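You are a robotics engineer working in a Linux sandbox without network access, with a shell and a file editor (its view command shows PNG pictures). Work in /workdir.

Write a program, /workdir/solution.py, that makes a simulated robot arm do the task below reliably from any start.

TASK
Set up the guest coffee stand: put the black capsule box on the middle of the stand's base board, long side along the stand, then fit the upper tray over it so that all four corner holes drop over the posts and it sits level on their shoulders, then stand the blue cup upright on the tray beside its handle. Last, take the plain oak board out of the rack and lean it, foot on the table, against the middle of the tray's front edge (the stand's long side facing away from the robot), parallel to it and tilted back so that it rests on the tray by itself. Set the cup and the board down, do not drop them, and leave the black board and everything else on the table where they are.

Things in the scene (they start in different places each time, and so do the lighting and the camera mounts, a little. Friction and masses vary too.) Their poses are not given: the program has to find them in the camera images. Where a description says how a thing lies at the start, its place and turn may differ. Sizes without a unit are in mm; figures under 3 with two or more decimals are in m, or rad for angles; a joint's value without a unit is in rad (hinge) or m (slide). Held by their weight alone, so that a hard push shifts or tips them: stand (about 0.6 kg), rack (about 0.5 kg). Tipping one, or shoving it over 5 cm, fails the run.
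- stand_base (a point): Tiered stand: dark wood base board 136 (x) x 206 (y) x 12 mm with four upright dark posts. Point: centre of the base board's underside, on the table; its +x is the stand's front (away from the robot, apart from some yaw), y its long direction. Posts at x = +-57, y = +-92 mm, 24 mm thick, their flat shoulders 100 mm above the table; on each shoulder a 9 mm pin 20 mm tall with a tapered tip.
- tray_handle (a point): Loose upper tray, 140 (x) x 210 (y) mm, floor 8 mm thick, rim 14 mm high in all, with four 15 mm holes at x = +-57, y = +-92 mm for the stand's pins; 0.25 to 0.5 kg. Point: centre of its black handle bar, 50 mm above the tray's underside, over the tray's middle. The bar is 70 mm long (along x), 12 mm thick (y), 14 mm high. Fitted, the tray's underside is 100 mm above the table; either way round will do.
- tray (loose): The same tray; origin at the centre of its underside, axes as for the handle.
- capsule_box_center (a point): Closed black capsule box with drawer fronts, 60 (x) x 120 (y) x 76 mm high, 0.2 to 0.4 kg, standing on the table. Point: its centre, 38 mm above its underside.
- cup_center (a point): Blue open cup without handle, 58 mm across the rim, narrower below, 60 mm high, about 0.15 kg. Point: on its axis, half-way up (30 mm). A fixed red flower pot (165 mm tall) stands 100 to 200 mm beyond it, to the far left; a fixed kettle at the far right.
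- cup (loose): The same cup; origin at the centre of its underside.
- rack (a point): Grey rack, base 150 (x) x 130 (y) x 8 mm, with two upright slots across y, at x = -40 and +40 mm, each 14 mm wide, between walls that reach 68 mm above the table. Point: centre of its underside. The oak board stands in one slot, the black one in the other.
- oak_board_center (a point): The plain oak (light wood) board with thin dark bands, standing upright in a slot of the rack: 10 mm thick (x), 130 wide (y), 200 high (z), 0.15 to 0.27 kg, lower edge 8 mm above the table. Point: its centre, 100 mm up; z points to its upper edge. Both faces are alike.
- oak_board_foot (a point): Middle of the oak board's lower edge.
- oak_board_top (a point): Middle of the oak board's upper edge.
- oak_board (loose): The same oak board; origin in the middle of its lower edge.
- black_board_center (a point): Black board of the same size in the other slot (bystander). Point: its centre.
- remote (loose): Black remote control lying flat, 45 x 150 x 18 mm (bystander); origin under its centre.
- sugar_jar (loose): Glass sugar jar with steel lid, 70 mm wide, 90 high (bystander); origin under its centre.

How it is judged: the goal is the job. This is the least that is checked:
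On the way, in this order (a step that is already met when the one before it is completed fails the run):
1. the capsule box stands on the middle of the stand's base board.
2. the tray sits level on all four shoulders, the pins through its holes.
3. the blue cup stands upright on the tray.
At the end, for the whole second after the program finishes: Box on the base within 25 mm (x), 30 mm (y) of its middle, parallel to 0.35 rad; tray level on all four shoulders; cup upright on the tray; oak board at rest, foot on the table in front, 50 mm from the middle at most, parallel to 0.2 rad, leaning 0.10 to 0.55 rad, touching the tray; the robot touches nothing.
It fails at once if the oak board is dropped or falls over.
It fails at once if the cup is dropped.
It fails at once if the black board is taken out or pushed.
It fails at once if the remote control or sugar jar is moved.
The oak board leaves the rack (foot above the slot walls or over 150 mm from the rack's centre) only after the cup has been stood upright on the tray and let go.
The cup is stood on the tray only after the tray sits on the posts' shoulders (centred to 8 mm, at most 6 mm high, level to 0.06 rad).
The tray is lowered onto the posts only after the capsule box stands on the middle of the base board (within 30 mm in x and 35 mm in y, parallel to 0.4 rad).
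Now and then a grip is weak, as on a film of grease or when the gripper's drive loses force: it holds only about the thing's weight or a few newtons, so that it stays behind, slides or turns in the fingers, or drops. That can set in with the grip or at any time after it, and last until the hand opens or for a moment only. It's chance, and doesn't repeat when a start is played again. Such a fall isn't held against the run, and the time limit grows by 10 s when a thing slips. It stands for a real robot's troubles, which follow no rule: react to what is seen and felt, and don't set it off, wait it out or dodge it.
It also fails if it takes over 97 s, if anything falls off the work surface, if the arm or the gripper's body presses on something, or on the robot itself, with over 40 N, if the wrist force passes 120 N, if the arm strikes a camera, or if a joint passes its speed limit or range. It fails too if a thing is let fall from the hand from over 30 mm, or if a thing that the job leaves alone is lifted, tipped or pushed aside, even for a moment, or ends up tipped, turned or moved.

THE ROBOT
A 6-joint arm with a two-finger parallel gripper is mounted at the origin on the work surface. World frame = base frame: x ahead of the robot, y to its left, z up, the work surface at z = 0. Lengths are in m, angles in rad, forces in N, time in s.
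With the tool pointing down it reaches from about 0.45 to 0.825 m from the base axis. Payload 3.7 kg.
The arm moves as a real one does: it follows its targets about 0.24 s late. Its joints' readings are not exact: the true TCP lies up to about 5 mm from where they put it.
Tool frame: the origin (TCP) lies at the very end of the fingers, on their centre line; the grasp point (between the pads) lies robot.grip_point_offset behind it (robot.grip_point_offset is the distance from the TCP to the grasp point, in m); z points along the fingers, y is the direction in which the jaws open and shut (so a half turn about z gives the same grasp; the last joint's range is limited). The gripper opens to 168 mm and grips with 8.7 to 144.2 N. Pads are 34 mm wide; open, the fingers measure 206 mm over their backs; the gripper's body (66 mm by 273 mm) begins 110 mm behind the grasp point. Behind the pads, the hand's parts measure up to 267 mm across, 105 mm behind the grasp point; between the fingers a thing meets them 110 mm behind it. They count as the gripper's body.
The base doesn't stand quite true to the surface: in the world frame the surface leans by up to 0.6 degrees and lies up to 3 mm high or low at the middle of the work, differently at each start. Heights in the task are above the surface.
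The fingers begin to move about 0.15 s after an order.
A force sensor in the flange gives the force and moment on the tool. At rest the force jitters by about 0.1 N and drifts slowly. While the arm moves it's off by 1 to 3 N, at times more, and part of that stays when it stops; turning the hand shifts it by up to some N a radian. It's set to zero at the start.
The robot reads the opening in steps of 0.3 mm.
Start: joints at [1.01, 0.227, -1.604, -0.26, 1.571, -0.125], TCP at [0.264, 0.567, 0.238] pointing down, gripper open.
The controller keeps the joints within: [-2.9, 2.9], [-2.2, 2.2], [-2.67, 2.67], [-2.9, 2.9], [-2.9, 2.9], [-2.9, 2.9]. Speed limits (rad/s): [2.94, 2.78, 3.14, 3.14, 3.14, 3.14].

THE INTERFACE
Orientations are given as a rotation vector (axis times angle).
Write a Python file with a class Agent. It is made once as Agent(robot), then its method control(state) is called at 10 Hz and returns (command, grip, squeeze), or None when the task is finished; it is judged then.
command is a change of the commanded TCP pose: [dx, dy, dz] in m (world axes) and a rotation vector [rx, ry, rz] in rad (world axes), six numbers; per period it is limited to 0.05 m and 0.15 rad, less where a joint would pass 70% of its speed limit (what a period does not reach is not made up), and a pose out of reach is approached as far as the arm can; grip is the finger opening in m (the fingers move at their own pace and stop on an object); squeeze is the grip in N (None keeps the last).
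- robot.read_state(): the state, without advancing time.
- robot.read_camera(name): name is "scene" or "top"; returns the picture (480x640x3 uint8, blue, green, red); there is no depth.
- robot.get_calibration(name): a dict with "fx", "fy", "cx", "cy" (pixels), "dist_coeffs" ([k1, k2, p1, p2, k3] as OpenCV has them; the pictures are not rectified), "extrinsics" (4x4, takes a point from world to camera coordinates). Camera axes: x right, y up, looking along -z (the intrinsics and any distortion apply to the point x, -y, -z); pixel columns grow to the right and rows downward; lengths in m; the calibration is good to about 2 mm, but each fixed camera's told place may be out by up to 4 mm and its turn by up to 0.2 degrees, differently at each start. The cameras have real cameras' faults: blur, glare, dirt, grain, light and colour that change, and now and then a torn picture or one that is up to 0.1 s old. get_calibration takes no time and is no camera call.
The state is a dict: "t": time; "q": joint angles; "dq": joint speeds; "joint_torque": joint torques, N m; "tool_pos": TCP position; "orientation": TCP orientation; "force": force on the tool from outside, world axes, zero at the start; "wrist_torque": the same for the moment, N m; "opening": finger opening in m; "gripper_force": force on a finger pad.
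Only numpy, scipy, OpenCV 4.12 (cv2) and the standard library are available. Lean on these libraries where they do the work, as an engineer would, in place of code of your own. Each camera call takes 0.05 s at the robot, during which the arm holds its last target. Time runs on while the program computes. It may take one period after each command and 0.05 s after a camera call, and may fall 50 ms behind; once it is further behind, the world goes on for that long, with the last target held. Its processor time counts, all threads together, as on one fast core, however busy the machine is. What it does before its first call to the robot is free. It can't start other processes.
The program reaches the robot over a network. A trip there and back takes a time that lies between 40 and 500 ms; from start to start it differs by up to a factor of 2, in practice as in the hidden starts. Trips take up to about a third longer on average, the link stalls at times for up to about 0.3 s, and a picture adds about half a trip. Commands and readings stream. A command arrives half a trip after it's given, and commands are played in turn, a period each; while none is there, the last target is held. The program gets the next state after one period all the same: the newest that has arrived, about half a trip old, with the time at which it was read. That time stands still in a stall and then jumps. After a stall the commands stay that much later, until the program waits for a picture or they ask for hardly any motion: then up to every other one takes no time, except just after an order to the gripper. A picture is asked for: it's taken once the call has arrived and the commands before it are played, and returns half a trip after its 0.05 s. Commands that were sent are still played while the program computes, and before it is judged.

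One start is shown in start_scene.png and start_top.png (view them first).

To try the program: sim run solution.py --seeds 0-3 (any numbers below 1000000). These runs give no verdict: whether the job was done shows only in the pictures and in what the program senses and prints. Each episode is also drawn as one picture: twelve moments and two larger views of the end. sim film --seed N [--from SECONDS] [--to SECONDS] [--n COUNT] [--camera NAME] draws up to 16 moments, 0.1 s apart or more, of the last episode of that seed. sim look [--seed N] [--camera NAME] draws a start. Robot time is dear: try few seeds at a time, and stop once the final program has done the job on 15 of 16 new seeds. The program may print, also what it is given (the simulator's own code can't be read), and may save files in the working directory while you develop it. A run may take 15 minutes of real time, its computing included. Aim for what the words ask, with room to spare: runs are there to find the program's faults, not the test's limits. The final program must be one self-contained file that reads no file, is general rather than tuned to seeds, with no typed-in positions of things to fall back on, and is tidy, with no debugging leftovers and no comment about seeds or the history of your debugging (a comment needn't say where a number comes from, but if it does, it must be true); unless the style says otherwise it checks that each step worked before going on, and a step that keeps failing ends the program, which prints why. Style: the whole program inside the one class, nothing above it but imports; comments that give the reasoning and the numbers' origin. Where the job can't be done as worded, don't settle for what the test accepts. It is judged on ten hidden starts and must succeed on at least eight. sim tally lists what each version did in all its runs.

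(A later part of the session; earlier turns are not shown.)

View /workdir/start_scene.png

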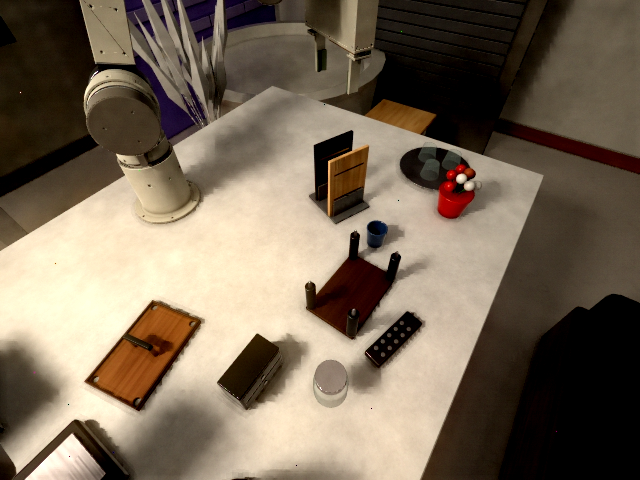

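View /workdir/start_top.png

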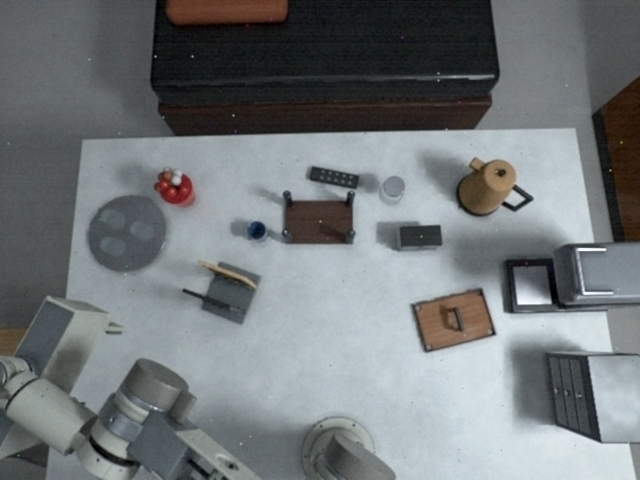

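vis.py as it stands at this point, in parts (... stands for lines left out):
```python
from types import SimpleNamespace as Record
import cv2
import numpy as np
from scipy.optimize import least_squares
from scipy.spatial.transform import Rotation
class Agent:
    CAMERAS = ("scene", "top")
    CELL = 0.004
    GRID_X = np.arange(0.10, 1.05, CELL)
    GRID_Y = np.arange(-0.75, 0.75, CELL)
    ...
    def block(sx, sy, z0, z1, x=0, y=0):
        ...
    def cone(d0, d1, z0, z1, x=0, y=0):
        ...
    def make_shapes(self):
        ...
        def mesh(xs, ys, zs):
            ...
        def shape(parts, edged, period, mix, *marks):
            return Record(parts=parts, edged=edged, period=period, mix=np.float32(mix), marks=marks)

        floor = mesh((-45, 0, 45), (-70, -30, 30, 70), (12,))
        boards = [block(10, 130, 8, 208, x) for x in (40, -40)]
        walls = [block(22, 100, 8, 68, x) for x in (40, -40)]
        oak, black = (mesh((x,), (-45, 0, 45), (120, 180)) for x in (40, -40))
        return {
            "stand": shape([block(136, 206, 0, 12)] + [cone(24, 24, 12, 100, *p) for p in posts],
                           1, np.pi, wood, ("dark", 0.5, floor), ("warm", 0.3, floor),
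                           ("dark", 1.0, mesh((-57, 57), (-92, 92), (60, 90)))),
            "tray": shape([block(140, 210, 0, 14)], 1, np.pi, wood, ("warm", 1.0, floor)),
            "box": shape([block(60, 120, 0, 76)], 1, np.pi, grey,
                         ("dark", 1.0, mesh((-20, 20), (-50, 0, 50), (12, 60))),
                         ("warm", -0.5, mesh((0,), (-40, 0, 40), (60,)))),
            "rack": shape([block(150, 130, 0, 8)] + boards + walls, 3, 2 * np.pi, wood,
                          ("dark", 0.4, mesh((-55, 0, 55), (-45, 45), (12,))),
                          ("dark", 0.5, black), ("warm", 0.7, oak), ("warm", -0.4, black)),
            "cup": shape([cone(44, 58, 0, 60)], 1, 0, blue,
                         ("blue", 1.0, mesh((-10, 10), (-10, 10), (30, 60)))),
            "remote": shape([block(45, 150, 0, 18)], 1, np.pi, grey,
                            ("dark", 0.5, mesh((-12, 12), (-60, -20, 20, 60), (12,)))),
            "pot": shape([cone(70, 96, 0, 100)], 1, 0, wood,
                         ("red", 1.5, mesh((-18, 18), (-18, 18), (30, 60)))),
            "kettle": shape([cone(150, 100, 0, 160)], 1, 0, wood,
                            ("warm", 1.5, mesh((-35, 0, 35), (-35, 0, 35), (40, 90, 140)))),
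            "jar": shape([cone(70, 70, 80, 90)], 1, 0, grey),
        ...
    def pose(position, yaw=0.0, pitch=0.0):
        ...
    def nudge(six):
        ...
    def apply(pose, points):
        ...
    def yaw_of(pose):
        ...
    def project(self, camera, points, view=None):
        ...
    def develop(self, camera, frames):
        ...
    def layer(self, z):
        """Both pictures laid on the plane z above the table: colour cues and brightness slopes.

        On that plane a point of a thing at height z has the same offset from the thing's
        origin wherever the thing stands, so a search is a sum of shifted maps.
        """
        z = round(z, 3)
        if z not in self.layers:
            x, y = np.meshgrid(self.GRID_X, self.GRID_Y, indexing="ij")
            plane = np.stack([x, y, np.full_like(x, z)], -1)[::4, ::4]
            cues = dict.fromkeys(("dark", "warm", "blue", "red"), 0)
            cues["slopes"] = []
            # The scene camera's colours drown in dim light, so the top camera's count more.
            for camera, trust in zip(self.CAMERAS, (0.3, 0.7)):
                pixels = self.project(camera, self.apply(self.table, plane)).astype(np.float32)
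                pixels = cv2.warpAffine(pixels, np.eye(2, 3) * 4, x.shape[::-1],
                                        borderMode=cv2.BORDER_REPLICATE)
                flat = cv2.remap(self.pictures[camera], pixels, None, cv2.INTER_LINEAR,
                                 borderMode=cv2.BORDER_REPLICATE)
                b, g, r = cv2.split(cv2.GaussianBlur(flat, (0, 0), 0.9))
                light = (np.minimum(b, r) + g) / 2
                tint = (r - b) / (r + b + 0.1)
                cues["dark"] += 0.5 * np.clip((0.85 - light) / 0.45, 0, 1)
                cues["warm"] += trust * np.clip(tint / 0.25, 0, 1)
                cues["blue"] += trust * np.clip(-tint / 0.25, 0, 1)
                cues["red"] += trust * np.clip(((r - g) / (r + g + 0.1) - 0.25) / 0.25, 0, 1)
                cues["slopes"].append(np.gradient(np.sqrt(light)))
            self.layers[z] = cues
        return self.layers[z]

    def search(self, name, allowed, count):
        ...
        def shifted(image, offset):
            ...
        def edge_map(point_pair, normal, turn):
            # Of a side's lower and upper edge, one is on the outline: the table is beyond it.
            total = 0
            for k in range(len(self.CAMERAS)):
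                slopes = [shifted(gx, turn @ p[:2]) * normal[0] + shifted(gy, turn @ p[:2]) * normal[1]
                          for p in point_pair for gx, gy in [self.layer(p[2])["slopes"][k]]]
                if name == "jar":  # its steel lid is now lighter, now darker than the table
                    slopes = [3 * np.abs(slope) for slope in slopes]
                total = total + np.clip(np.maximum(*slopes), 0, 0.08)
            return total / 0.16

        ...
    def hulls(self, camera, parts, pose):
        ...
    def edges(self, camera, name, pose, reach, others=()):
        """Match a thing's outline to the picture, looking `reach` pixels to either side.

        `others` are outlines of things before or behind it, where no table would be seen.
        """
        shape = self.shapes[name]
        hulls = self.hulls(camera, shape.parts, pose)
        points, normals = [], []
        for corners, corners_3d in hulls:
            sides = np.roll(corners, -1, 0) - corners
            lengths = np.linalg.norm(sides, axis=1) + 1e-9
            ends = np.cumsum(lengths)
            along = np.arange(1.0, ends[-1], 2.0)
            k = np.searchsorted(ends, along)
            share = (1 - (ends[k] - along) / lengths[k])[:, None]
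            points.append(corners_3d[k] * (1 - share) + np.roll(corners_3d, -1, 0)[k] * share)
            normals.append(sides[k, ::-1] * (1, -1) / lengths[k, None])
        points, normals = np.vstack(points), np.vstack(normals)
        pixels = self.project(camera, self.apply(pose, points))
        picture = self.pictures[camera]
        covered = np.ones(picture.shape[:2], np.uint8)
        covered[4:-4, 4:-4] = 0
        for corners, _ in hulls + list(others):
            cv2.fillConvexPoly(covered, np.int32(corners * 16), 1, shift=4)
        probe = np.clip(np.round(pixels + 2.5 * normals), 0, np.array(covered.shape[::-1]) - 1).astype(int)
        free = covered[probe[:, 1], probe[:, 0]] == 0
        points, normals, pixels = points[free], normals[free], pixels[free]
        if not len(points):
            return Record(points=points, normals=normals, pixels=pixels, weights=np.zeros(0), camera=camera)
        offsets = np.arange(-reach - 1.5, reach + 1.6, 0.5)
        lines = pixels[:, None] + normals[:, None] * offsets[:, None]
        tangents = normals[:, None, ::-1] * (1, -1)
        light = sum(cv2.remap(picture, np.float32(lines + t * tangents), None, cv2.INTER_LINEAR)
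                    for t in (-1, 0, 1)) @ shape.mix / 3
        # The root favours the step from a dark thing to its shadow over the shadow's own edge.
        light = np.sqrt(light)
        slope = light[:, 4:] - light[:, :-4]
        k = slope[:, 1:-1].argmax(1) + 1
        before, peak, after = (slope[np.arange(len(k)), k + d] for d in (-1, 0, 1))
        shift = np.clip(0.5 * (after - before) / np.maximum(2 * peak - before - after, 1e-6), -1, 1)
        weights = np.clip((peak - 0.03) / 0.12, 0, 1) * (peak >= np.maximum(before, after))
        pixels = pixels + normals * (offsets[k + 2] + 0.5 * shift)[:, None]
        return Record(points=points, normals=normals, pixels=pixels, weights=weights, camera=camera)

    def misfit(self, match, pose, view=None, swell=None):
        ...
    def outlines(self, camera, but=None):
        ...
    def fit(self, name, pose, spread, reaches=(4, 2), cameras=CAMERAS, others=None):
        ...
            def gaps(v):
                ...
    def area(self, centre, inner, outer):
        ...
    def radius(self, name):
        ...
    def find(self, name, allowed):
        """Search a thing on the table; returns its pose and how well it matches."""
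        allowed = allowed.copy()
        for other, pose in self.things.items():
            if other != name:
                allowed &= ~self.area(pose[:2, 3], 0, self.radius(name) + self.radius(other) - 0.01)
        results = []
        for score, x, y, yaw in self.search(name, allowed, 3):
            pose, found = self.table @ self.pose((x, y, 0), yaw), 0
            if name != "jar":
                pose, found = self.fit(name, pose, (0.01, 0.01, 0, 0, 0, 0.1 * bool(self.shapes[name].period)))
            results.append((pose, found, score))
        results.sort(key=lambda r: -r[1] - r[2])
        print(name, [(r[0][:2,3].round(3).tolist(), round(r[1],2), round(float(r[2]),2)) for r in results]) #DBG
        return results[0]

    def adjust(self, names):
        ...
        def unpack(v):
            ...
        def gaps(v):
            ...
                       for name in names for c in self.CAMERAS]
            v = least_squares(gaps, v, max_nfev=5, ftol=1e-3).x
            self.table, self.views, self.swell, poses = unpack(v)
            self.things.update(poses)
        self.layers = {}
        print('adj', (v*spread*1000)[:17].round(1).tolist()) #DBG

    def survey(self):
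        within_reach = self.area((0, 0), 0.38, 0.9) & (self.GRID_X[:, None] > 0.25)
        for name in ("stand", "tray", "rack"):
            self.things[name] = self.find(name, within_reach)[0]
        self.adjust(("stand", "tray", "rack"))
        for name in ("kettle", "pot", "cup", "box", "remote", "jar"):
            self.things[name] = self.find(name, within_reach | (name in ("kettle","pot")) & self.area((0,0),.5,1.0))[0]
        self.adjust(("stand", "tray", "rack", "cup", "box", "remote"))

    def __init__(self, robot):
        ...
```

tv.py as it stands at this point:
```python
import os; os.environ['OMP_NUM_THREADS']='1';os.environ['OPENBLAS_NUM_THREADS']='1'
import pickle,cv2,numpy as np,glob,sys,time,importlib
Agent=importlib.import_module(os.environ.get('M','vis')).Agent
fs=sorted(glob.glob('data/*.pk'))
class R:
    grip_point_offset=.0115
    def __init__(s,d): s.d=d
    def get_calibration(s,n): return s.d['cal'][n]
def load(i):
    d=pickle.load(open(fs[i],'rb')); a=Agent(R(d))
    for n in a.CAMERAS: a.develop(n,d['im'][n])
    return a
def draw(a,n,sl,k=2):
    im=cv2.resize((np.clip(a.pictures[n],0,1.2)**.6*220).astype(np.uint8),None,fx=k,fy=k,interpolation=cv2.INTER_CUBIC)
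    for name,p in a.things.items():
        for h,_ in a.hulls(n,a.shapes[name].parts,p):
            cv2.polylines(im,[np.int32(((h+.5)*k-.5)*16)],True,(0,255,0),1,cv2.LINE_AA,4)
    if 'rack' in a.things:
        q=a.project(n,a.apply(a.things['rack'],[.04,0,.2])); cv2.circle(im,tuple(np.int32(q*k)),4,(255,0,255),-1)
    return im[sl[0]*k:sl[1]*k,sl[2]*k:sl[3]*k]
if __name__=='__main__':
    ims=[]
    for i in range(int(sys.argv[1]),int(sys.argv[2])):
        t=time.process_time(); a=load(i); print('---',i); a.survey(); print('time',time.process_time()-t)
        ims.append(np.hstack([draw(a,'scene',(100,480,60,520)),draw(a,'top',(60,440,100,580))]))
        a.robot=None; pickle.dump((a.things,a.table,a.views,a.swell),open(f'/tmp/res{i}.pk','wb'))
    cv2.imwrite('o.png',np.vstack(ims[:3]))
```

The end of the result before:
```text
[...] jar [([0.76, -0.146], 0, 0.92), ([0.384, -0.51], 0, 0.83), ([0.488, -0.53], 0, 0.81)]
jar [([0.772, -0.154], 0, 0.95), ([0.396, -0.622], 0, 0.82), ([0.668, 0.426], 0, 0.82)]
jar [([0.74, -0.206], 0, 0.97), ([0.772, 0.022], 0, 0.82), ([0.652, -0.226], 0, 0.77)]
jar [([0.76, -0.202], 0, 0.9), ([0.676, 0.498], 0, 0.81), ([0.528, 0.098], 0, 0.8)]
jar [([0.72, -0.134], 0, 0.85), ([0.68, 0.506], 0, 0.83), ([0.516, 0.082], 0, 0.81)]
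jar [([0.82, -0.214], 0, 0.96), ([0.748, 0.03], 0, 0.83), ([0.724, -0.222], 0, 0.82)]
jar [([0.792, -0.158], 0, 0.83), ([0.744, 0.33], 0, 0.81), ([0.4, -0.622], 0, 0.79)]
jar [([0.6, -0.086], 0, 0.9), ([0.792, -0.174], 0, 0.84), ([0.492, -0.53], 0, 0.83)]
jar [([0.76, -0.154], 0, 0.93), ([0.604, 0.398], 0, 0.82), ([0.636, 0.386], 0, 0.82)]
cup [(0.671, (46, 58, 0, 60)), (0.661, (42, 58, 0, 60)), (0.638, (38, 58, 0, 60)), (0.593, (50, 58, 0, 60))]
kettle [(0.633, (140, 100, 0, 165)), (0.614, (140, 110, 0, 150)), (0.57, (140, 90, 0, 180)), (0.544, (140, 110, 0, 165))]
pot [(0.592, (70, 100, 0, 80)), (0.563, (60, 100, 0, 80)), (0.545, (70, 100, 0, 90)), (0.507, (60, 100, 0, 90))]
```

```bash
cd /workdir; python3 - <<'E'
s=open('vis.py').read()
s=s.replace('cone(150, 100, 0, 160)','cone(140, 100, 0, 165)').replace('cone(70, 96, 0, 100)','cone(68, 100, 0, 80)').replace('cone(70, 70, 80, 90)], 1, 0, grey)','cone(68, 68, 86, 90)], 1, 0, grey,\n ("solid", -0.3, mesh((-20, 20), (-20, 20), (30, 90))))')
s=s.replace('''("warm", -0.4, black)),''','''("warm", -0.4, black),
                          ("solid", -0.7, mesh((-75, 0, 75), (-45, 45), (180,)))),''')
s=s.replace('''("warm", -0.5, mesh((0,), (-40, 0, 40), (60,)))),''','''("warm", -0.5, mesh((0,), (-40, 0, 40), (60,))),
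                         ("solid", -0.5, mesh((-50, 50), (-40, 40), (60,)) + mesh((0,), (-80, 80), (60,)))),''')
s=s.replace('''cues["slopes"] = []''','''cues.update(solid=1, slopes=[])''')
s=s.replace('''                cues["dark"] += 0.5 * np.clip((0.85 - light) / 0.45, 0, 1)
''','''                dark = np.clip((0.85 - light) / 0.45, 0, 1)
                cues["dark"] += dark / 2
                cues["solid"] = np.minimum(cues["solid"], dark)
''')
s=s.replace('''        k = slope[:, 1:-1]''','''        if name == "jar":
            slope = 2 * np.abs(slope)
        k = slope[:, 1:-1]''')
s=s.replace('''            pose, found = self.table @ self.pose((x, y, 0), yaw), 0
            if name != "jar":
                pose, found = self.fit(name, pose, (0.01, 0.01, 0, 0, 0, 0.1 * bool(self.shapes[name].period)))
''','''            pose, found = self.fit(name, self.table @ self.pose((x, y, 0), yaw),
                                   (0.01, 0.01, 0, 0, 0, 0.1 * bool(self.shapes[name].period)))
''').replace("allowed, 3)","allowed, 5)").replace("for r in results]) #DBG","for r in results[:2]]) #DBG").replace('round(r[1],2)','round(float(r[1]),2)')
open('vis.py','w').write(s)
E
cat > all.sh <<'E'
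for r in "0 6" "6 12" "12 18" "18 24"; do python3 tv.py $r > "/tmp/o_${r// /_}.txt" & done; wait; cat /tmp/o_0_6.txt /tmp/o_6_12.txt /tmp/o_12_18.txt /tmp/o_18_24.txt > /tmp/all.txt; for n in "$@"; do grep ^$n /tmp/all.txt; done
E
bash all.sh rack box jar kettle time; python3 - <<'E'
from tv import *
for i in range(24):
    th=pickle.load(open(f'/tmp/res{i}.pk','rb'))[0]; a=Agent.make_shapes(Agent.__new__(Agent))
    T=np.linalg.inv(th['stand'])@th['remote']; c=Agent.apply(T,a['remote'].parts[0].points[:4])
    pts=np.vstack([np.linspace(c[k],c[k-1],30) for k in range(4)]); m=abs(pts[:,1])<.07
    print(i,[round(Agent.yaw_of(th[n]),2) for n in('stand','tray','box','rack')],'remote x',pts[m,0].min().round(3) if m.any() else None,'jar',(np.linalg.inv(th['stand'])@th['jar'])[:2,3].round(3),'jar-box',(np.linalg.inv(th['box'])@th['jar'])[:2,3].round(3),'ket-box',(np.linalg.inv(th['box'])@th['kettle'])[:2,3].round(3),'cup-rack',(np.linalg.inv(th['rack'])@th['cup'])[:2,3].round(3))
E
```

```text
rack [([0.471, 0.395], 0.59, 1.87), ([0.469, 0.377], 0.32, 1.71)]
rack [([0.409, 0.458], 0.54, 1.62), ([0.411, 0.463], 0.38, 1.38)]
rack [([0.483, 0.378], 0.68, 1.59), ([0.709, -0.477], 0.19, 1.41)]
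rack [([0.434, 0.461], 0.49, 1.75), ([0.437, 0.453], 0.46, 1.54)]
rack [([0.503, 0.39], 0.61, 1.58), ([0.502, 0.4], 0.35, 1.35)]
rack [([0.45, 0.303], 0.63, 1.5), ([0.655, -0.532], 0.06, 1.51)]
rack [([0.486, 0.301], 0.66, 1.71), ([0.487, 0.318], 0.37, 1.38)]
rack [([0.394, 0.344], 0.5, 1.58), ([0.399, 0.336], 0.45, 1.38)]
rack [([0.527, 0.315], 0.52, 1.82), ([0.527, 0.321], 0.59, 1.64)]
rack [([0.407, 0.369], 0.69, 1.86), ([0.406, 0.37], 0.61, 1.39)]
rack [([0.425, 0.414], 0.53, 1.97), ([0.431, 0.403], 0.31, 1.59)]
rack [([0.439, 0.423], 0.77, 1.82), ([0.433, 0.436], 0.41, 1.38)]
rack [([0.5, 0.38], 0.78, 1.82), ([0.499, 0.385], 0.69, 1.48)]
rack [([0.471, 0.392], 0.72, 1.69), ([0.475, 0.38], 0.27, 1.47)]
rack [([0.455, 0.391], 0.46, 1.7), ([0.459, 0.378], 0.39, 1.47)]
rack [([0.396, 0.249], 0.9, 1.96), ([0.397, 0.245], 0.6, 1.54)]
rack [([0.407, 0.468], 0.72, 1.98), ([0.4, 0.486], 0.46, 1.56)]
rack [([0.49, 0.287], 0.67, 1.88), ([0.487, 0.304], 0.37, 1.52)]
rack [([0.339, 0.385], 0.6, 2.08), ([0.345, 0.374], 0.48, 1.69)]
rack [([0.478, 0.262], 0.49, 1.69), ([0.486, 0.282], 0.24, 1.41)]
rack [([0.378, 0.318], 0.73, 1.73), ([0.377, 0.325], 0.51, 1.47)]
rack [([0.413, 0.336], 0.58, 1.64), ([0.412, 0.347], 0.33, 1.37)]
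rack [([0.477, 0.279], 0.36, 1.57), ([0.719, -0.416], 0.05, 1.56)]
rack [([0.517, 0.425], 0.56, 1.71), ([0.515, 0.414], 0.39, 1.54)]
box [([0.601, -0.332], 0.53, 1.94), ([0.501, -0.57], 0.31, 1.44)]
box [([0.624, -0.349], 0.7, 1.77), ([0.782, 0.067], 0.38, 1.64)]
box [([0.586, -0.206], 0.78, 1.8), ([0.789, 0.091], 0.26, 1.49)]
box [([0.591, -0.329], 0.69, 1.76), ([0.844, 0.115], 0.32, 1.49)]
box [([0.6, -0.286], 0.72, 1.83), ([0.464, -0.542], 0.5, 1.36)]
box [([0.574, -0.318], 0.73, 1.7), ([0.788, 0.058], 0.29, 1.52)]
box [([0.56, -0.365], 0.68, 1.72), ([0.803, 0.111], 0.28, 1.51)]
box [([0.529, -0.18], 0.65, 1.65), ([0.748, 0.123], 0.27, 1.41)]
box [([0.582, -0.326], 0.63, 1.73), ([0.806, 0.034], 0.35, 1.69)]
box [([0.608, -0.183], 0.72, 1.67), ([0.818, -0.011], 0.25, 1.57)]
box [([0.556, -0.241], 0.64, 1.9), ([0.82, 0.148], 0.35, 1.51)]
box [([0.592, -0.328], 0.72, 1.71), ([0.789, 0.047], 0.4, 1.58)]
box [([0.63, -0.311], 0.48, 1.86), ([0.771, 0.079], 0.43, 1.67)]
box [([0.627, -0.302], 0.68, 1.84), ([0.819, -0.033], 0.25, 1.5)]
box [([0.654, -0.201], 0.61, 1.69), ([0.467, -0.537], 0.52, 1.26)]
box [([0.588, -0.156], 0.79, 1.74), ([0.826, 0.018], 0.2, 1.54)]
box [([0.587, -0.205], 0.79, 1.82), ([0.809, 0.093], 0.25, 1.6)]
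box [([0.608, -0.315], 0.74, 1.94), ([0.595, -0.349], 0.35, 1.34)]
box [([0.513, -0.217], 0.73, 1.84), ([0.832, 0.067], 0.28, 1.49)]
box [([0.652, -0.287], 0.57, 1.71), ([0.758, 0.158], 0.28, 1.42)]
box [([0.701, -0.161], 0.57, 1.82), ([0.773, 0.052], 0.38, 1.62)]
box [([0.649, -0.205], 0.78, 1.87), ([0.789, -0.014], 0.34, 1.52)]
box [([0.636, -0.175], 0.71, 1.85), ([0.777, -0.03], 0.17, 1.5)]
box [([0.529, -0.375], 0.66, 1.76), ([0.463, -0.535], 0.33, 1.32)]
jar [([0.803, -0.135], 0.67, 0.82), ([0.607, -0.421], 0.28, 0.75)]
jar [([0.768, -0.199], 0.59, 0.86), ([0.746, 0.506], 0.22, 0.69)]
jar [([0.778, -0.153], 0.57, 0.92), ([0.474, -0.239], 0.32, 0.75)]
jar [([0.755, -0.167], 0.45, 0.69), ([0.823, 0.071], 0.34, 0.74)]
jar [([0.775, -0.161], 0.65, 0.79), ([0.626, 0.436], 0.24, 0.66)]
jar [([0.799, -0.158], 0.53, 0.81), ([0.761, 0.03], 0.37, 0.71)]
jar [([0.766, -0.155], 0.51, 0.82), ([0.378, -0.554], 0.27, 0.69)]
jar [([0.767, -0.16], 0.42, 0.7), ([0.703, 0.097], 0.2, 0.76)]
jar [([0.757, -0.214], 0.54, 0.86), ([0.789, -0.002], 0.24, 0.75)]
jar [([0.765, -0.135], 0.48, 0.82), ([0.541, -0.237], 0.27, 0.78)]
jar [([0.79, -0.13], 0.5, 0.81), ([0.587, -0.161], 0.43, 0.76)]
jar [([0.789, -0.178], 0.59, 0.88), ([0.749, 0.028], 0.2, 0.78)]
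jar [([0.806, -0.197], 0.58, 0.89), ([0.75, 0.498], 0.29, 0.7)]
jar [([0.759, -0.196], 0.65, 0.89), ([0.697, 0.465], 0.31, 0.69)]
jar [([0.756, -0.192], 0.48, 0.75), ([0.733, 0.505], 0.39, 0.73)]
jar [([0.757, -0.149], 0.51, 0.9), ([0.491, -0.521], 0.24, 0.68)]
jar [([0.77, -0.153], 0.44, 0.97), ([0.737, 0.502], 0.29, 0.77)]
jar [([0.737, -0.205], 0.63, 0.91), ([0.647, 0.351], 0.33, 0.72)]
jar [([0.758, -0.202], 0.47, 0.88), ([0.523, 0.095], 0.41, 0.69)]
jar [([0.723, -0.138], 0.52, 0.85), ([0.615, 0.443], 0.28, 0.76)]
jar [([0.821, -0.215], 0.6, 0.87), ([0.755, 0.027], 0.2, 0.72)]
jar [([0.791, -0.159], 0.46, 0.77), ([0.384, -0.442], 0.4, 0.71)]
jar [([0.79, -0.175], 0.67, 0.78), ([0.539, 0.161], 0.52, 0.73)]
jar [([0.763, -0.154], 0.51, 0.87), ([0.647, 0.138], 0.28, 0.72)]
kettle [([0.692, -0.503], 0.72, 2.22), ([0.685, -0.481], 0.14, 1.8)]
kettle [([0.721, -0.511], 0.62, 1.46), ([0.74, 0.41], 0.09, 1.38)]
kettle [([0.682, -0.468], 0.66, 2.25), ([0.709, -0.496], 0.16, 1.69)]
kettle [([0.707, -0.448], 0.69, 2.07), ([0.702, -0.425], 0.1, 1.63)]
kettle [([0.698, -0.464], 0.58, 2.1), ([0.721, -0.497], 0.26, 1.58)]
kettle [([0.672, -0.52], 0.45, 2.08), ([0.665, -0.496], 0.18, 1.7)]
kettle [([0.681, -0.44], 0.61, 1.98), ([0.673, -0.417], 0.15, 1.63)]
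kettle [([0.681, -0.497], 0.48, 1.73), ([0.734, 0.42], 0.12, 1.41)]
kettle [([0.701, -0.46], 0.61, 2.19), ([0.716, -0.481], 0.18, 1.64)]
kettle [([0.746, -0.485], 0.75, 1.86), ([0.745, -0.459], 0.1, 1.64)]
kettle [([0.716, -0.442], 0.5, 2.11), ([0.722, -0.415], 0.08, 1.72)]
kettle [([0.703, -0.512], 0.72, 1.48), ([0.716, 0.447], 0.26, 1.28)]
kettle [([0.711, -0.5], 0.82, 1.95), ([0.686, -0.476], 0.17, 1.6)]
kettle [([0.724, -0.479], 0.54, 1.99), ([0.725, -0.484], 0.36, 1.55)]
kettle [([0.726, -0.471], 0.64, 1.75), ([0.732, -0.473], 0.29, 1.38)]
kettle [([0.748, -0.475], 0.79, 1.65), ([0.731, -0.44], 0.14, 1.55)]
kettle [([0.735, -0.418], 0.68, 2.09), ([0.709, -0.397], 0.19, 1.89)]
kettle [([0.724, -0.483], 0.62, 2.03), ([0.725, -0.456], 0.07, 1.76)]
kettle [([0.683, -0.465], 0.71, 2.13), ([0.682, -0.439], 0.12, 1.7)]
kettle [([0.681, -0.482], 0.72, 1.97), ([0.671, -0.459], 0.14, 1.64)]
kettle [([0.708, -0.512], 0.6, 1.38), ([0.725, 0.448], 0.14, 1.48)]
kettle [([0.659, -0.5], 0.54, 2.07), ([0.652, -0.477], 0.14, 1.63)]
kettle [([0.707, -0.461], 0.59, 2.13), ([0.73, -0.487], 0.15, 1.72)]
kettle [([0.723, -0.491], 0.73, 2.05), ([0.693, -0.492], 0.07, 1.81)]
time 2.479127184
time 2.45216781
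time 2.719355435999999
time 2.8485735660000007
time 2.4588506589999994
time 3.0268221539999995
time 2.403123562
time 2.800220143
time 2.6368501539999993
time 3.0250119249999994
time 2.6704542070000006
time 2.8649340200000015
time 2.6450693640000003
time 2.232207914
time 3.040966956000001
time 2.9419037029999995
time 2.754854366
time 2.742457236
time 2.492832601
time 2.39094976
time 3.1300707350000003
time 2.9346616339999994
time 2.665620238999999
time 2.6978931740000007
0 [np.float64(-0.2), np.float64(-0.27), np.float64(-0.5), np.float64(3.01)] remote x 0.305 jar [ 0.372 -0.086] jar-box [0.084 0.27 ] ket-box [ 0.163 -0.106] cup-rack [-0.189  0.187]
1 [np.float64(0.23), np.float64(-0.05), np.float64(-0.29), np.float64(3.12)] remote x 0.167 jar [ 0.119 -0.345] jar-box [0.097 0.186] ket-box [ 0.14  -0.127] cup-rack [-0.133  0.066]
2 [np.float64(0.04), np.float64(-0.2), np.float64(0.03), np.float64(-0.02)] remote x None jar [ 0.325 -0.081] jar-box [0.194 0.047] ket-box [ 0.09  -0.265] cup-rack [ 0.066 -0.157]
3 [np.float64(-0.24), np.float64(0.13), np.float64(-0.46), np.float64(-3.04)] remote x None jar [ 0.157 -0.059] jar-box [0.075 0.218] ket-box [ 0.159 -0.055] cup-rack [-0.168  0.188]
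4 [np.float64(-0.06), np.float64(0.07), np.float64(0.12), np.float64(-0.13)] remote x 0.221 jar [ 0.263 -0.166] jar-box [0.189 0.102] ket-box [ 0.076 -0.189] cup-rack [ 0.002 -0.144]
5 [np.float64(0.01), np.float64(0.29), np.float64(-0.16), np.float64(2.84)] remote x 0.1 jar [ 0.146 -0.14 ] jar-box [0.197 0.194] ket-box [ 0.13  -0.184] cup-rack [-0.139  0.078]
6 [np.float64(0.18), np.float64(0.13), np.float64(-0.26), np.float64(3.0)] remote x 0.264 jar [ 0.226 -0.197] jar-box [0.146 0.255] ket-box [ 0.136 -0.042] cup-rack [-0.144  0.004]
7 [np.float64(-0.23), np.float64(-0.22), np.float64(0.18), np.float64(-0.01)] remote x 0.24 jar [ 0.362 -0.212] jar-box [ 0.238 -0.023] ket-box [ 0.094 -0.34 ] cup-rack [ 0.288 -0.171]
8 [np.float64(-0.21), np.float64(-0.19), np.float64(-0.0), np.float64(0.02)] remote x None jar [ 0.261 -0.066] jar-box [0.176 0.113] ket-box [ 0.121 -0.134] cup-rack [ 0.126 -0.078]
9 [np.float64(0.07), np.float64(0.2), np.float64(0.13), np.float64(0.29)] remote x 0.338 jar [ 0.3   -0.099] jar-box [0.162 0.027] ket-box [ 0.098 -0.318] cup-rack [ 0.171 -0.15 ]
10 [np.float64(0.15), np.float64(-0.08), np.float64(-0.36), np.float64(-2.86)] remote x 0.172 jar [ 0.134 -0.134] jar-box [0.18  0.188] ket-box [ 0.223 -0.131] cup-rack [-0.142  0.288]
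11 [np.float64(-0.21), np.float64(0.05), np.float64(-0.01), np.float64(0.22)] remote x 0.13 jar [ 0.207 -0.283] jar-box [0.195 0.153] ket-box [ 0.113 -0.182] cup-rack [ 0.041 -0.231]
12 [np.float64(-0.06), np.float64(-0.1), np.float64(0.29), np.float64(3.1)] remote x 0.219 jar [ 0.301 -0.187] jar-box [0.201 0.058] ket-box [ 0.024 -0.204] cup-rack [-0.127  0.136]
13 [np.float64(-0.11), np.float64(-0.27), np.float64(-0.06), np.float64(-0.27)] remote x 0.307 jar [ 0.3   -0.241] jar-box [0.126 0.114] ket-box [ 0.109 -0.17 ] cup-rack [ 0.176 -0.045]
14 [np.float64(0.14), np.float64(0.25), np.float64(-0.3), np.float64(0.16)] remote x 0.265 jar [ 0.206 -0.274] jar-box [0.096 0.037] ket-box [ 0.149 -0.238] cup-rack [ 0.168 -0.222]
15 [np.float64(-0.23), np.float64(-0.09), np.float64(0.35), np.float64(-3.0)] remote x 0.353 jar [ 0.349 -0.108] jar-box [ 0.162 -0.052] ket-box [ 0.04  -0.355] cup-rack [-0.21   0.043]
16 [np.float64(-0.2), np.float64(-0.17), np.float64(-0.18), np.float64(-2.85)] remote x 0.229 jar [ 0.265 -0.206] jar-box [0.171 0.084] ket-box [ 0.184 -0.184] cup-rack [-0.146  0.274]
17 [np.float64(-0.14), np.float64(0.19), np.float64(-0.39), np.float64(-3.08)] remote x 0.106 jar [ 0.106 -0.173] jar-box [0.076 0.151] ket-box [ 0.17  -0.111] cup-rack [-0.142 -0.015]
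18 [np.float64(-0.22), np.float64(0.03), np.float64(0.25), np.float64(-2.76)] remote x 0.302 jar [ 0.335 -0.162] jar-box [ 0.242 -0.045] ket-box [ 0.105 -0.281] cup-rack [-0.185  0.296]
19 [np.float64(-0.08), np.float64(0.21), np.float64(0.05), np.float64(2.78)] remote x None jar [ 0.262 -0.118] jar-box [0.079 0.145] ket-box [ 0.019 -0.196] cup-rack [-0.084 -0.142]
20 [np.float64(-0.18), np.float64(0.2), np.float64(0.27), np.float64(0.16)] remote x 0.176 jar [ 0.312 -0.21 ] jar-box [ 0.102 -0.084] ket-box [-0.085 -0.342] cup-rack [ 0.247 -0.046]
21 [np.float64(-0.12), np.float64(-0.3), np.float64(0.12), np.float64(3.1)] remote x 0.152 jar [ 0.243 -0.164] jar-box [0.146 0.028] ket-box [-0.026 -0.296] cup-rack [-0.174  0.067]
22 [np.float64(-0.16), np.float64(-0.23), np.float64(0.33), np.float64(-0.44)] remote x 0.214 jar [ 0.29  -0.175] jar-box [ 0.146 -0.049] ket-box [-0.024 -0.293] cup-rack [0.145 0.053]
23 [np.float64(-0.21), np.float64(-0.23), np.float64(-0.31), np.float64(2.95)] remote x 0.252 jar [ 0.299 -0.215] jar-box [0.156 0.281] ket-box [ 0.22  -0.052] cup-rack [-0.226  0.221]
```

```bash
cd /workdir; python3 - <<'E'
s=open('vis.py').read()
s=s[:s.index('    def survey')]
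s=s.replace("results.sort(key=lambda r: -r[1] - r[2])","results.sort(key=lambda r: -1.5 * r[1] - r[2])")
s=s.replace('''            "remote": shape''','''            "board": shape([block(10, 130, 0, 200)], 1, np.pi, wood),
            "remote": shape''')
s=s.replace('''    CAMERAS =''','''    class Setback(Exception):
        """A step went wrong in a way that may be put right by doing it again."""

    class Stop(Exception):
        """The job can't go on."""

    CAMERAS =''')
s+='''    def look(self, cameras=CAMERAS):
        """Take the median of three pictures per camera, which removes grain and a torn picture."""
        for camera in cameras:
            self.develop(camera, [self.robot.read_camera(camera) for _ in range(3)])

    def survey(self):
        within_reach = self.area((0, 0), 0.38, 0.95) & (self.GRID_X[:, None] > 0.25)
        for name in ("stand", "tray", "pot", "kettle", "rack"):
            self.things[name] = self.find(name, within_reach)[0]
        self.adjust(("stand", "tray", "rack"))
        for name in ("cup", "remote", "box", "jar"):
            self.things[name] = self.find(name, within_reach)[0]
        self.adjust(("stand", "tray", "rack", "cup", "box", "remote"))

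    # ------------------------------------------------------------------ clearance

    def make_bulks(self):
        """The room each thing takes up, where that is more than the outline it is found by."""
        block, cone = self.block, self.cone
        bulks = {name: list(shape.parts) for name, shape in self.shapes.items()}
        bulks["stand"] += [cone(9, 9, 100, 120, x, y) for x in (-57, 57) for y in (-92, 92)]
        bulks["tray"] += [block(70, 12, 14, 57)]
        bulks["jar"] = [cone(74, 74, 0, 90)]
        bulks["pot"] += [cone(120, 120, 80, 165)]  # the flowers
        bulks["kettle"] += [cone(200, 200, 90, 160), cone(100, 100, 160, 190)]  # spout; lid
        return bulks

    @staticmethod
    def lattice(xs, ys, zs):
        """Points through a box, at most 17 mm apart; ranges in mm, points in m."""
        axes = [np.linspace(a, b, int((b - a) / 17) + 2) for a, b in (xs, ys, zs)]
        grid = np.stack(np.meshgrid(*axes, indexing="ij"), -1)
        skin = np.ones(grid.shape[:3], bool)
        skin[1:-1, 1:-1, 1:-1] = False
        return grid[skin] / 1000

    def hand_boxes(self, opening):
        """The hand as boxes (mm) about the grasp point: two fingers, then the body."""
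        half, tip = opening * 500, self.tip * 1000
        return [((-17, 17), (half, half + 19), (-tip, 105)), ((-17, 17), (-half - 19, -half), (-tip, 105)),
                ((-33, 33), (-137, 137), (105, 170))]

    def hand_points(self, opening):
        return np.vstack([self.lattice(*box) for box in self.hand_boxes(opening)])

    def hand_outlines(self, camera):
        parts = [Record(points=np.array([(x, y, z) for x in xs for y in ys for z in zs]) / 1000)
                 for xs, ys, zs in self.hand_boxes(self.state["opening"])] + [self.cone(140, 140, 170, 450)]
        return self.hulls(camera, parts, self.hand_pose(self.hand))

    def thing_points(self, name):
        points = self.shapes[name].parts[0].points * 1000
        return self.lattice(*zip(points.min(0), points.max(0)))

    def clearance(self, points, but=()):
        """The least distance, up to 50 mm, from points to the known things; negative inside."""
        least = 0.05
        for name, pose in self.things.items():
            if name in but:
                continue
            local = self.apply(np.linalg.inv(pose), points[np.abs(points - pose[:3, 3]).max(1) < 0.26])
            for part in self.bulks[name] if len(local) else ():
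                low, high = part.points.min(0), part.points.max(0)
                offset = local - (low + high) / 2
                beyond = np.abs(offset) - (high - low) / 2
                if part.round:
                    radius = np.interp(local[:, 2], (low[2], high[2]), part.points[[0, 16], 0] - (low[0] + high[0]) / 2)
                    beyond = np.c_[np.hypot(offset[:, 0], offset[:, 1]) - radius, beyond[:, 2]]
                distance = np.linalg.norm(np.maximum(beyond, 0), axis=1) + np.minimum(beyond.max(1), 0)
                least = min(least, distance.min())
        return least

    # ------------------------------------------------------------------ motion
    # A hand position is [x, y, z, yaw, pitch] of the grasp point. In its frame z runs up
    # the fingers and the jaws shut along y, so the jaws always shut level.

    def hand_pose(self, hand):
        return self.pose(hand[:3], hand[3], hand[4])

    def hand_at(self, pose):
        """The hand position nearest to a pose, with the yaw counted from the arm's direction."""
        bearing = np.arctan2(pose[1, 3], pose[0, 3])
        yaw = bearing + (self.yaw_of(pose) - bearing + np.pi) % (2 * np.pi) - np.pi
        return np.r_[pose[:3, 3], yaw, np.arctan2(-pose[2, 0], pose[2, 2])]

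    def tool_pose(self, hand):
        return self.hand_pose(hand) @ self.nudge((0, 0, -self.tip, np.pi, 0, 0))

    def measured(self):
        tool = self.nudge(np.r_[self.state["tool_pos"], self.state["orientation"]])
        return self.hand_at(tool @ np.linalg.inv(self.nudge((0, 0, -self.tip, np.pi, 0, 0))))

    def tick(self, hand=None):
        """One period: command a hand position, then check that what is carried is still there."""
        command = np.zeros(6)
        if hand is not None:
            old, new = self.tool_pose(self.hand), self.tool_pose(hand)
            command = np.r_[new[:3, 3] - old[:3, 3], Rotation.from_matrix(new[:3, :3] @ old[:3, :3].T).as_rotvec()]
            self.hand = np.array(hand)
        yield command, self.grip, self.squeeze
        if self.held and self.state["opening"] < self.held.width - 0.008:
            raise self.Setback(f"the {self.held.name} slipped out of the fingers")

    def wait(self, seconds):
        for _ in range(round(seconds * 10)):
            yield from self.tick()

    @staticmethod
    def between(start, goal, shares):
        """Hand positions on the way; long ways curve round the base, to stay within reach."""
        shares = np.asarray(shares)[:, None]
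        way = start + (goal - start) * shares
        (r0, a0), (r1, a1) = ((np.hypot(*p[:2]), np.arctan2(p[1], p[0])) for p in (start, goal))
        if abs(a1 - a0) > 0.15:
            r, a = r0 + (r1 - r0) * shares, a0 + (a1 - a0) * shares
            way[:, :2] = np.c_[r * np.cos(a), r * np.sin(a)]
        return way

    def move(self, goal, speed=0.4):
        """Go to a hand position on a half cosine, well inside the controller's step limits."""
        distance = np.linalg.norm(goal[:3] - self.hand[:3])
        turn = np.linalg.norm(goal[3:] - self.hand[3:])
        push = 1.0 if self.held else 1.5  # m/s^2
        seconds = max(np.pi / 2 * distance / speed, np.pi * np.sqrt(distance / 2 / push),
                      np.pi / 2 * turn / 1.2, np.pi * np.sqrt(turn / 2 / 4.0), 0.1)
        steps = int(np.ceil(seconds * 10))
        for hand in self.between(self.hand, goal, (1 - np.cos(np.pi * np.arange(1, steps + 1) / steps)) / 2):
            yield from self.tick(hand)

    def settle(self):
        """Wait for the lagging arm, and make up for any part of the way that it didn't go."""
        for _ in range(3):
            still = 0
            for _ in range(20):
                before = self.state["t"]
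                yield from self.tick()
                error = self.hand - self.measured()
                near = np.abs(error).max() < 0.004 and np.abs(error[:3]).max() < 0.001
                slow = self.state["t"] > before and np.abs(self.state["dq"]).max() < 0.02
                still += slow
                if near and slow:
                    return
                if still > 8:
                    break
            print('resync', error.round(4)) #DBG
            goal, self.hand = self.hand, self.measured()
            yield from self.move(goal, 0.1)
        raise self.Setback("the arm doesn't reach its target")

    def raised(self, hand, rise):
        return hand + (0, 0, rise, 0, 0)

    def travel(self, goal, headroom):
        """Go to `headroom` or more above a goal: straight up, then across as low as is clear."""
        points = self.hand_points(self.grip if not self.held else self.held.width)
        if self.held:
            points = np.vstack([points, self.apply(self.held.pose, self.thing_points(self.held.name))])
        for height in np.arange(goal[2] + headroom, 0.45, 0.02):
            start, end = self.raised(self.hand, max(height - self.hand[2], 0)), np.r_[goal[:2], height, goal[3:]]
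            way = self.between(start, end, np.linspace(0, 1, 20))
            if self.clearance(np.vstack([self.apply(self.hand_pose(hand), points) for hand in way])) > 0.03:
                break
        yield from self.move(start)
        yield from self.move(end)

    def feel(self, direction, distance, limit, speed=0.015):
        """Creep until the force against the motion passes `limit`; returns whether it did."""
        start, step = self.hand, np.r_[direction, 0, 0] * speed / 10
        forces = [self.state["force"]]
        steps = int(distance / speed * 10)
        for k in range(steps + 5):
            yield from self.tick(start + step * min(k + 1, steps))
            # The sensor drifts with motion, so the force is compared with that of a moment ago.
            if (np.median(forces[-8:], axis=0) - self.state["force"]) @ direction > limit:
                self.touch = self.measured()
                yield from self.tick(self.hand + direction_back(self.hand, self.touch, direction))
                return True
            forces.append(self.state["force"])
        return False

    def jaws(self, opening):
        """Open or shut the fingers and wait until they have arrived or stopped on something."""
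        self.grip = opening
        readings = []
        for k in range(30):
            yield from self.tick()
            if not readings or self.state["t"] > readings[-1][0]:
                readings.append((self.state["t"], self.state["opening"]))
            if abs(self.state["opening"] - opening) < 0.002:
                return
            if k > 5 and len(readings) > 3 and np.ptp([r[1] for r in readings[-3:]]) < 0.0005:
                return

    # ------------------------------------------------------------------ picking and placing

    def choose(self, name, options):
        """Pick the grasp with most room at both ends.

        An option is (grasp in the thing's frame, width, goal poses of the thing, cost in m of room).
        """
        best = None
        for grasp, width, goals, cost in options:
            opening = min(width + 0.028, 0.168)
            points = self.hand_points(opening)

            def rate(pose):
                hand = self.hand_at(pose)
                twist = abs(hand[3] - np.arctan2(hand[1], hand[0]))
                if twist > 2.3 or abs(hand[4]) > 0.9:  # the last joint's range is 2.9
                    return -1
                swept = np.vstack([self.apply(self.hand_pose(self.raised(hand, rise)), points) for rise in (0, 0.04)])
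                return min(self.clearance(swept, (name,)), 0.025) - 0.0005 * twist

            start = self.things[name] @ grasp
            room = rate(start)
            if best and room - cost < best.value:
                continue
            for goal in goals:
                turn = abs(self.hand_at(goal @ grasp)[3] - self.hand_at(start)[3])
                value = min(room, rate(goal @ grasp)) - cost - 0.001 * turn
                if not best or value > best.value:
                    best = Record(value=value, grasp=grasp, width=width, opening=opening, goal=goal)
        print(name, 'choose', round(best.value,4), self.hand_at(self.things[name]@best.grasp).round(3), self.hand_at(best.goal@best.grasp).round(3)) #DBG
        if best.value < -0.01:
            raise self.Stop(f"there is no room to take hold of the {name}")
        return best

    def pick(self, name, plan, squeeze):
        hand = self.hand_at(self.things[name] @ plan.grasp)
        self.grip = plan.opening
        yield from self.travel(hand, 0.06)
        yield from self.move(self.raised(hand, 0.06))
        yield from self.move(hand, 0.15)
        yield from self.settle()
        self.squeeze = squeeze
        yield from self.jaws(0.0)
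        width = self.state["opening"]
        if abs(width - plan.width) > 0.007:
            raise self.Setback(f"the fingers shut to {width * 1000:.0f} mm on the {name}")
        self.held = Record(name=name, width=width, pose=np.linalg.inv(self.hand_pose(hand)) @ self.things.pop(name))

    def hand_for(self, pose):
        """The hand position that puts the carried thing in a pose."""
        return self.hand_at(pose @ np.linalg.inv(self.held.pose))

    def release(self, opening):
        name, self.things[self.held.name] = self.held.name, self.hand_pose(self.hand) @ self.held.pose
        self.held = None
        yield from self.jaws(opening)
        yield from self.move(self.raised(self.hand, 0.07), 0.2)

    def see_held(self, spread, cameras=("scene",)):
        """Measure the carried thing's pose in the hand. This takes in the arm's own error too."""
        yield from self.settle()
        self.look()
        hand = self.hand_pose(self.hand)
        others = {c: self.outlines(c) + self.hand_outlines(c) for c in cameras}
        pose, found = self.fit(self.held.name, hand @ self.held.pose, spread, (5, 3, 2), cameras, others)
        d=np.linalg.inv(hand@self.held.pose)@pose; print('held',self.held.name,(d[:3,3]*1000).round(1),cv2.Rodrigues(d[:3,:3])[0].ravel().round(3),found) #DBG
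        self.held.pose = np.linalg.inv(hand) @ pose

    def set_down(self, goal, limit):
        hand = self.hand_for(goal)
        yield from self.move(self.raised(hand, 0.012), 0.15)
        yield from self.settle()
        if not (yield from self.feel(self.DOWN, 0.024, limit)):
            raise self.Setback(f"nothing was felt under the {self.held.name}")
        print('touch', self.held.name, ((self.touch-hand)[:3]*1000).round(1), self.state['t']) #DBG
        yield from self.wait(0.2)

    def place_box(self):
        goals = [self.things["stand"] @ self.pose((0, 0, 0.012), yaw) for yaw in (0, np.pi)]
        options = [(self.pose((0, 0, 0.056), yaw + flip, pitch), width, goals, cost + 0.02 * abs(pitch))
                   for yaw, width, cost in ((np.pi / 2, 0.06, 0), (0, 0.12, 0.003))
                   for pitch in (0, -0.3, 0.3) for flip in (0, np.pi)]
        plan = self.choose("box", options)
        yield from self.pick("box", plan, 40)
        yield from self.travel(self.hand_for(plan.goal), 0.1)
        yield from self.set_down(plan.goal, 3)
        yield from self.release(plan.opening)

    def fit_tray(self):
        goals = [self.things["stand"] @ self.pose((0, 0, 0.1), yaw) for yaw in (0, np.pi)]
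        plan = self.choose("tray", [(self.pose((0, 0, 0.048), yaw), 0.012, goals, 0) for yaw in (0, np.pi)])
        yield from self.pick("tray", plan, 80)
        yield from self.move(self.raised(self.hand, 0.1))
        yield from self.see_held((0.005, 0.005, 0.002, 0.005, 0.01, 0.02))
        yield from self.travel(self.hand_for(plan.goal), 0.05)
        yield from self.move(self.raised(self.hand_for(plan.goal), 0.032))
        yield from self.see_held((0.005, 0.005, 0.001, 0.005, 0.01, 0.02))
        hand = self.hand_for(plan.goal)
        yield from self.move(self.raised(hand, 0.026))
        yield from self.settle()
        if not (yield from self.feel(self.DOWN, 0.036, 8)):
            raise self.Setback("nothing was felt under the tray")
        print('touch tray', ((self.touch-hand)[:3]*1000).round(1), self.state['t']) #DBG
        yield from self.wait(0.2)
        yield from self.release(0.05)

    def place_cup(self):
        tray = self.things["stand"] @ self.pose((0, 0, 0.108))
        options = [(self.pose((0, 0, 0.046), yaw, pitch), 0.057,
                    [tray @ self.pose((-0.005, 0.053, 0), turn - yaw) for turn in (np.pi / 2, -np.pi / 2)], 0.02 * abs(pitch))
                   for pitch in (0, -0.3, 0.3) for yaw in np.arange(-12, 12) * np.pi / 12]
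        plan = self.choose("cup", options)
        yield from self.pick("cup", plan, 25)
        yield from self.travel(self.hand_for(plan.goal), 0.05)
        yield from self.set_down(plan.goal, 2)
        yield from self.release(plan.opening)

    def leaning(self, lean, side=0.0):
        """The board's pose with the near edge of its foot on the table and its face on the tray's rim."""
        edge = self.things["stand"] @ self.pose((0.07 + 0.114 * np.tan(lean), side, 0), 0, -lean)
        return edge @ self.pose((0.005, 0, 0))

    def lean_board(self):
        flips = [self.pose((0, 0, 0), yaw) for yaw in (0, np.pi)]
        self.things["board"] = self.things["rack"] @ self.pose((0.04, 0, 0.008))
        if self.things["board"][0, 0] < 0:
            self.things["board"] = self.things["board"] @ flips[1]
        del self.bulks["rack"][1], self.shapes["rack"].parts[1]
        lean = 0.27
        goal = self.leaning(lean)
        plan = Record(grasp=self.pose((0, 0, 0.165)), width=0.13, opening=0.16)
        yield from self.pick("board", plan, 50)
        yield from self.move(self.raised(self.hand, 0.08), 0.15)
        ready = goal @ self.pose((0.005, 0, 0)) @ self.pose((-0.005, 0, 0), 0, 0.04)
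        yield from self.travel(self.hand_for(ready), 0.14)
        yield from self.see_held((0.006, 0.006, 0.003, 0.01, 0.03, 0.03))
        yield from self.move(self.hand_for(ready @ self.pose((0.006, 0, 0.04))), 0.2)
        yield from self.see_held((0.006, 0.006, 0.003, 0.01, 0.03, 0.03))
        ready = goal @ self.pose((-0.005, 0, 0), 0, 0.04) @ self.pose((0.005, 0, 0))
        yield from self.set_down(ready, 3)
        self.held.pose = np.linalg.inv(self.hand_pose(self.hand)) @ ready
        yield from self.move(self.hand_for(goal), 0.015)
        yield from self.wait(0.4)
        yield from self.release(0.16)

    def job(self):
        self.hand = self.measured()
        self.look()
        self.survey()
        try:
            for step in (self.place_box, self.fit_tray, self.place_cup, self.lean_board):
                yield from step()
                print(step.__name__, self.state['t']) #DBG
            yield from self.move(np.r_[0.3,0.45,0.35,self.hand[3]+.5,0])
            yield from self.settle()
            self.look()
        except (self.Setback, self.Stop) as why:
            print("Stopped:", why)

    def __init__(self, robot):
        cv2.setNumThreads(1)
        self.robot = robot
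        self.tip = robot.grip_point_offset
        self.shapes = self.make_shapes()
        self.bulks = self.make_bulks()
        self.lenses = {camera: robot.get_calibration(camera) for camera in self.CAMERAS}
        self.views = {camera: lens["extrinsics"] for camera, lens in self.lenses.items()}
        self.swell = dict.fromkeys(self.CAMERAS, 0.0)
        self.table = np.eye(4)
        self.pictures, self.layers, self.things = {}, {}, {}
        self.state = self.hand = self.held = self.touch = None
        self.grip, self.squeeze = 0.168, 40.0
        self.steps = self.job()

    def control(self, state):
        self.state = state
        return next(self.steps, None)
'''
s=s.replace("self.hand + direction_back(self.hand, self.touch, direction)","self.hand + np.r_[direction, 0, 0] * ((self.touch - self.hand)[:3] @ direction)")
s=s.replace("    CELL =","    DOWN = np.array([0.0, 0.0, -1.0])\n    CELL =")
s=s.replace("        print(name, [(r[0]","        if 0: print(name, [(r[0]")
open('v1.py','w').write(s)
E
cat > devtail.py <<'E'

import pickle, copy
Base = Agent
class Agent(Base):
    def __init__(s, robot):
        s.log=[]; s.shots=[]
        Base.__init__(s, robot)
        s.key=int(abs(s.lenses['top']['extrinsics'][0,3])*1e7)%100000
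    def develop(s, camera, frames):
        s.shots.append(dict(t=s.state['t'],cam=camera,frames=frames,hand=s.hand.copy(),state=s.state,held=copy.deepcopy(s.held),things=dict(s.things),table=s.table,views=s.views,swell=s.swell))
        Base.develop(s,camera,frames)
    def control(s, st):
        try: r=Base.control(s,st)
        except Exception:
            import traceback; print(traceback.format_exc()); r=None
        s.log.append((st,s.hand.copy(),s.measured(),s.grip,s.held.name if s.held else None))
        if r is None or (st['t']>94 and len(s.log)%20==0):
            print('key',s.key,'end',st['t'])
            pickle.dump(dict(log=s.log,shots=[{k:(vars(v) if k=='held' and v else v) for k,v in h.items()} for h in s.shots],cal=s.lenses,things=s.things),open(f'/workdir/logs/{s.key}.pk','wb'))
        return r
E
mkdir -p logs; cat v1.py devtail.py > dev.py; time sim run dev.py --seeds 0
```

```text
seed 0: ran (24.0 s, 2.17 s of it while the program computed)
  peaks (forces smoothed over 0.04 s; joint_speed as a share of its limit): {'wrist_N': 42.22, 'joint_speed': 0.33}
  printed:
    adj [3.3, -0.7, 0.0, -1.3, 1.4, 2.4, 1.3, 1.3, 0.4, -276.1, -1.2, 1.0, 0.3, 1.3, 0.5, -0.5, -259.0]
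    adj [2.8, 4.4, 2.9, -1.0, 1.0, 3.0, 2.6, 1.6, -0.2, -329.2, -1.4, 0.1, -0.2, 1.8, 0.5, -0.3, -317.4]
    box choose 0.0217 [ 0.59  -0.329  0.057 -0.464  0.005] [ 0.617 -0.072  0.07  -0.243  0.004]
    touch box [1.3 0.2 0.7] 15.675
    place_box 16.9667
    tray choose 0.0242 [ 0.337 -0.294  0.05   0.134  0.002] [ 0.618 -0.072  0.15  -0.243  0.004]
    Stopped: the tray slipped out of the fingers
    key 47285 end 22.475
seed 0 drawn, picture: /workdir/pics/film_25_0.png
1 run

real	0m38.728s
user	0m0.042s
sys	0m0.004s
```

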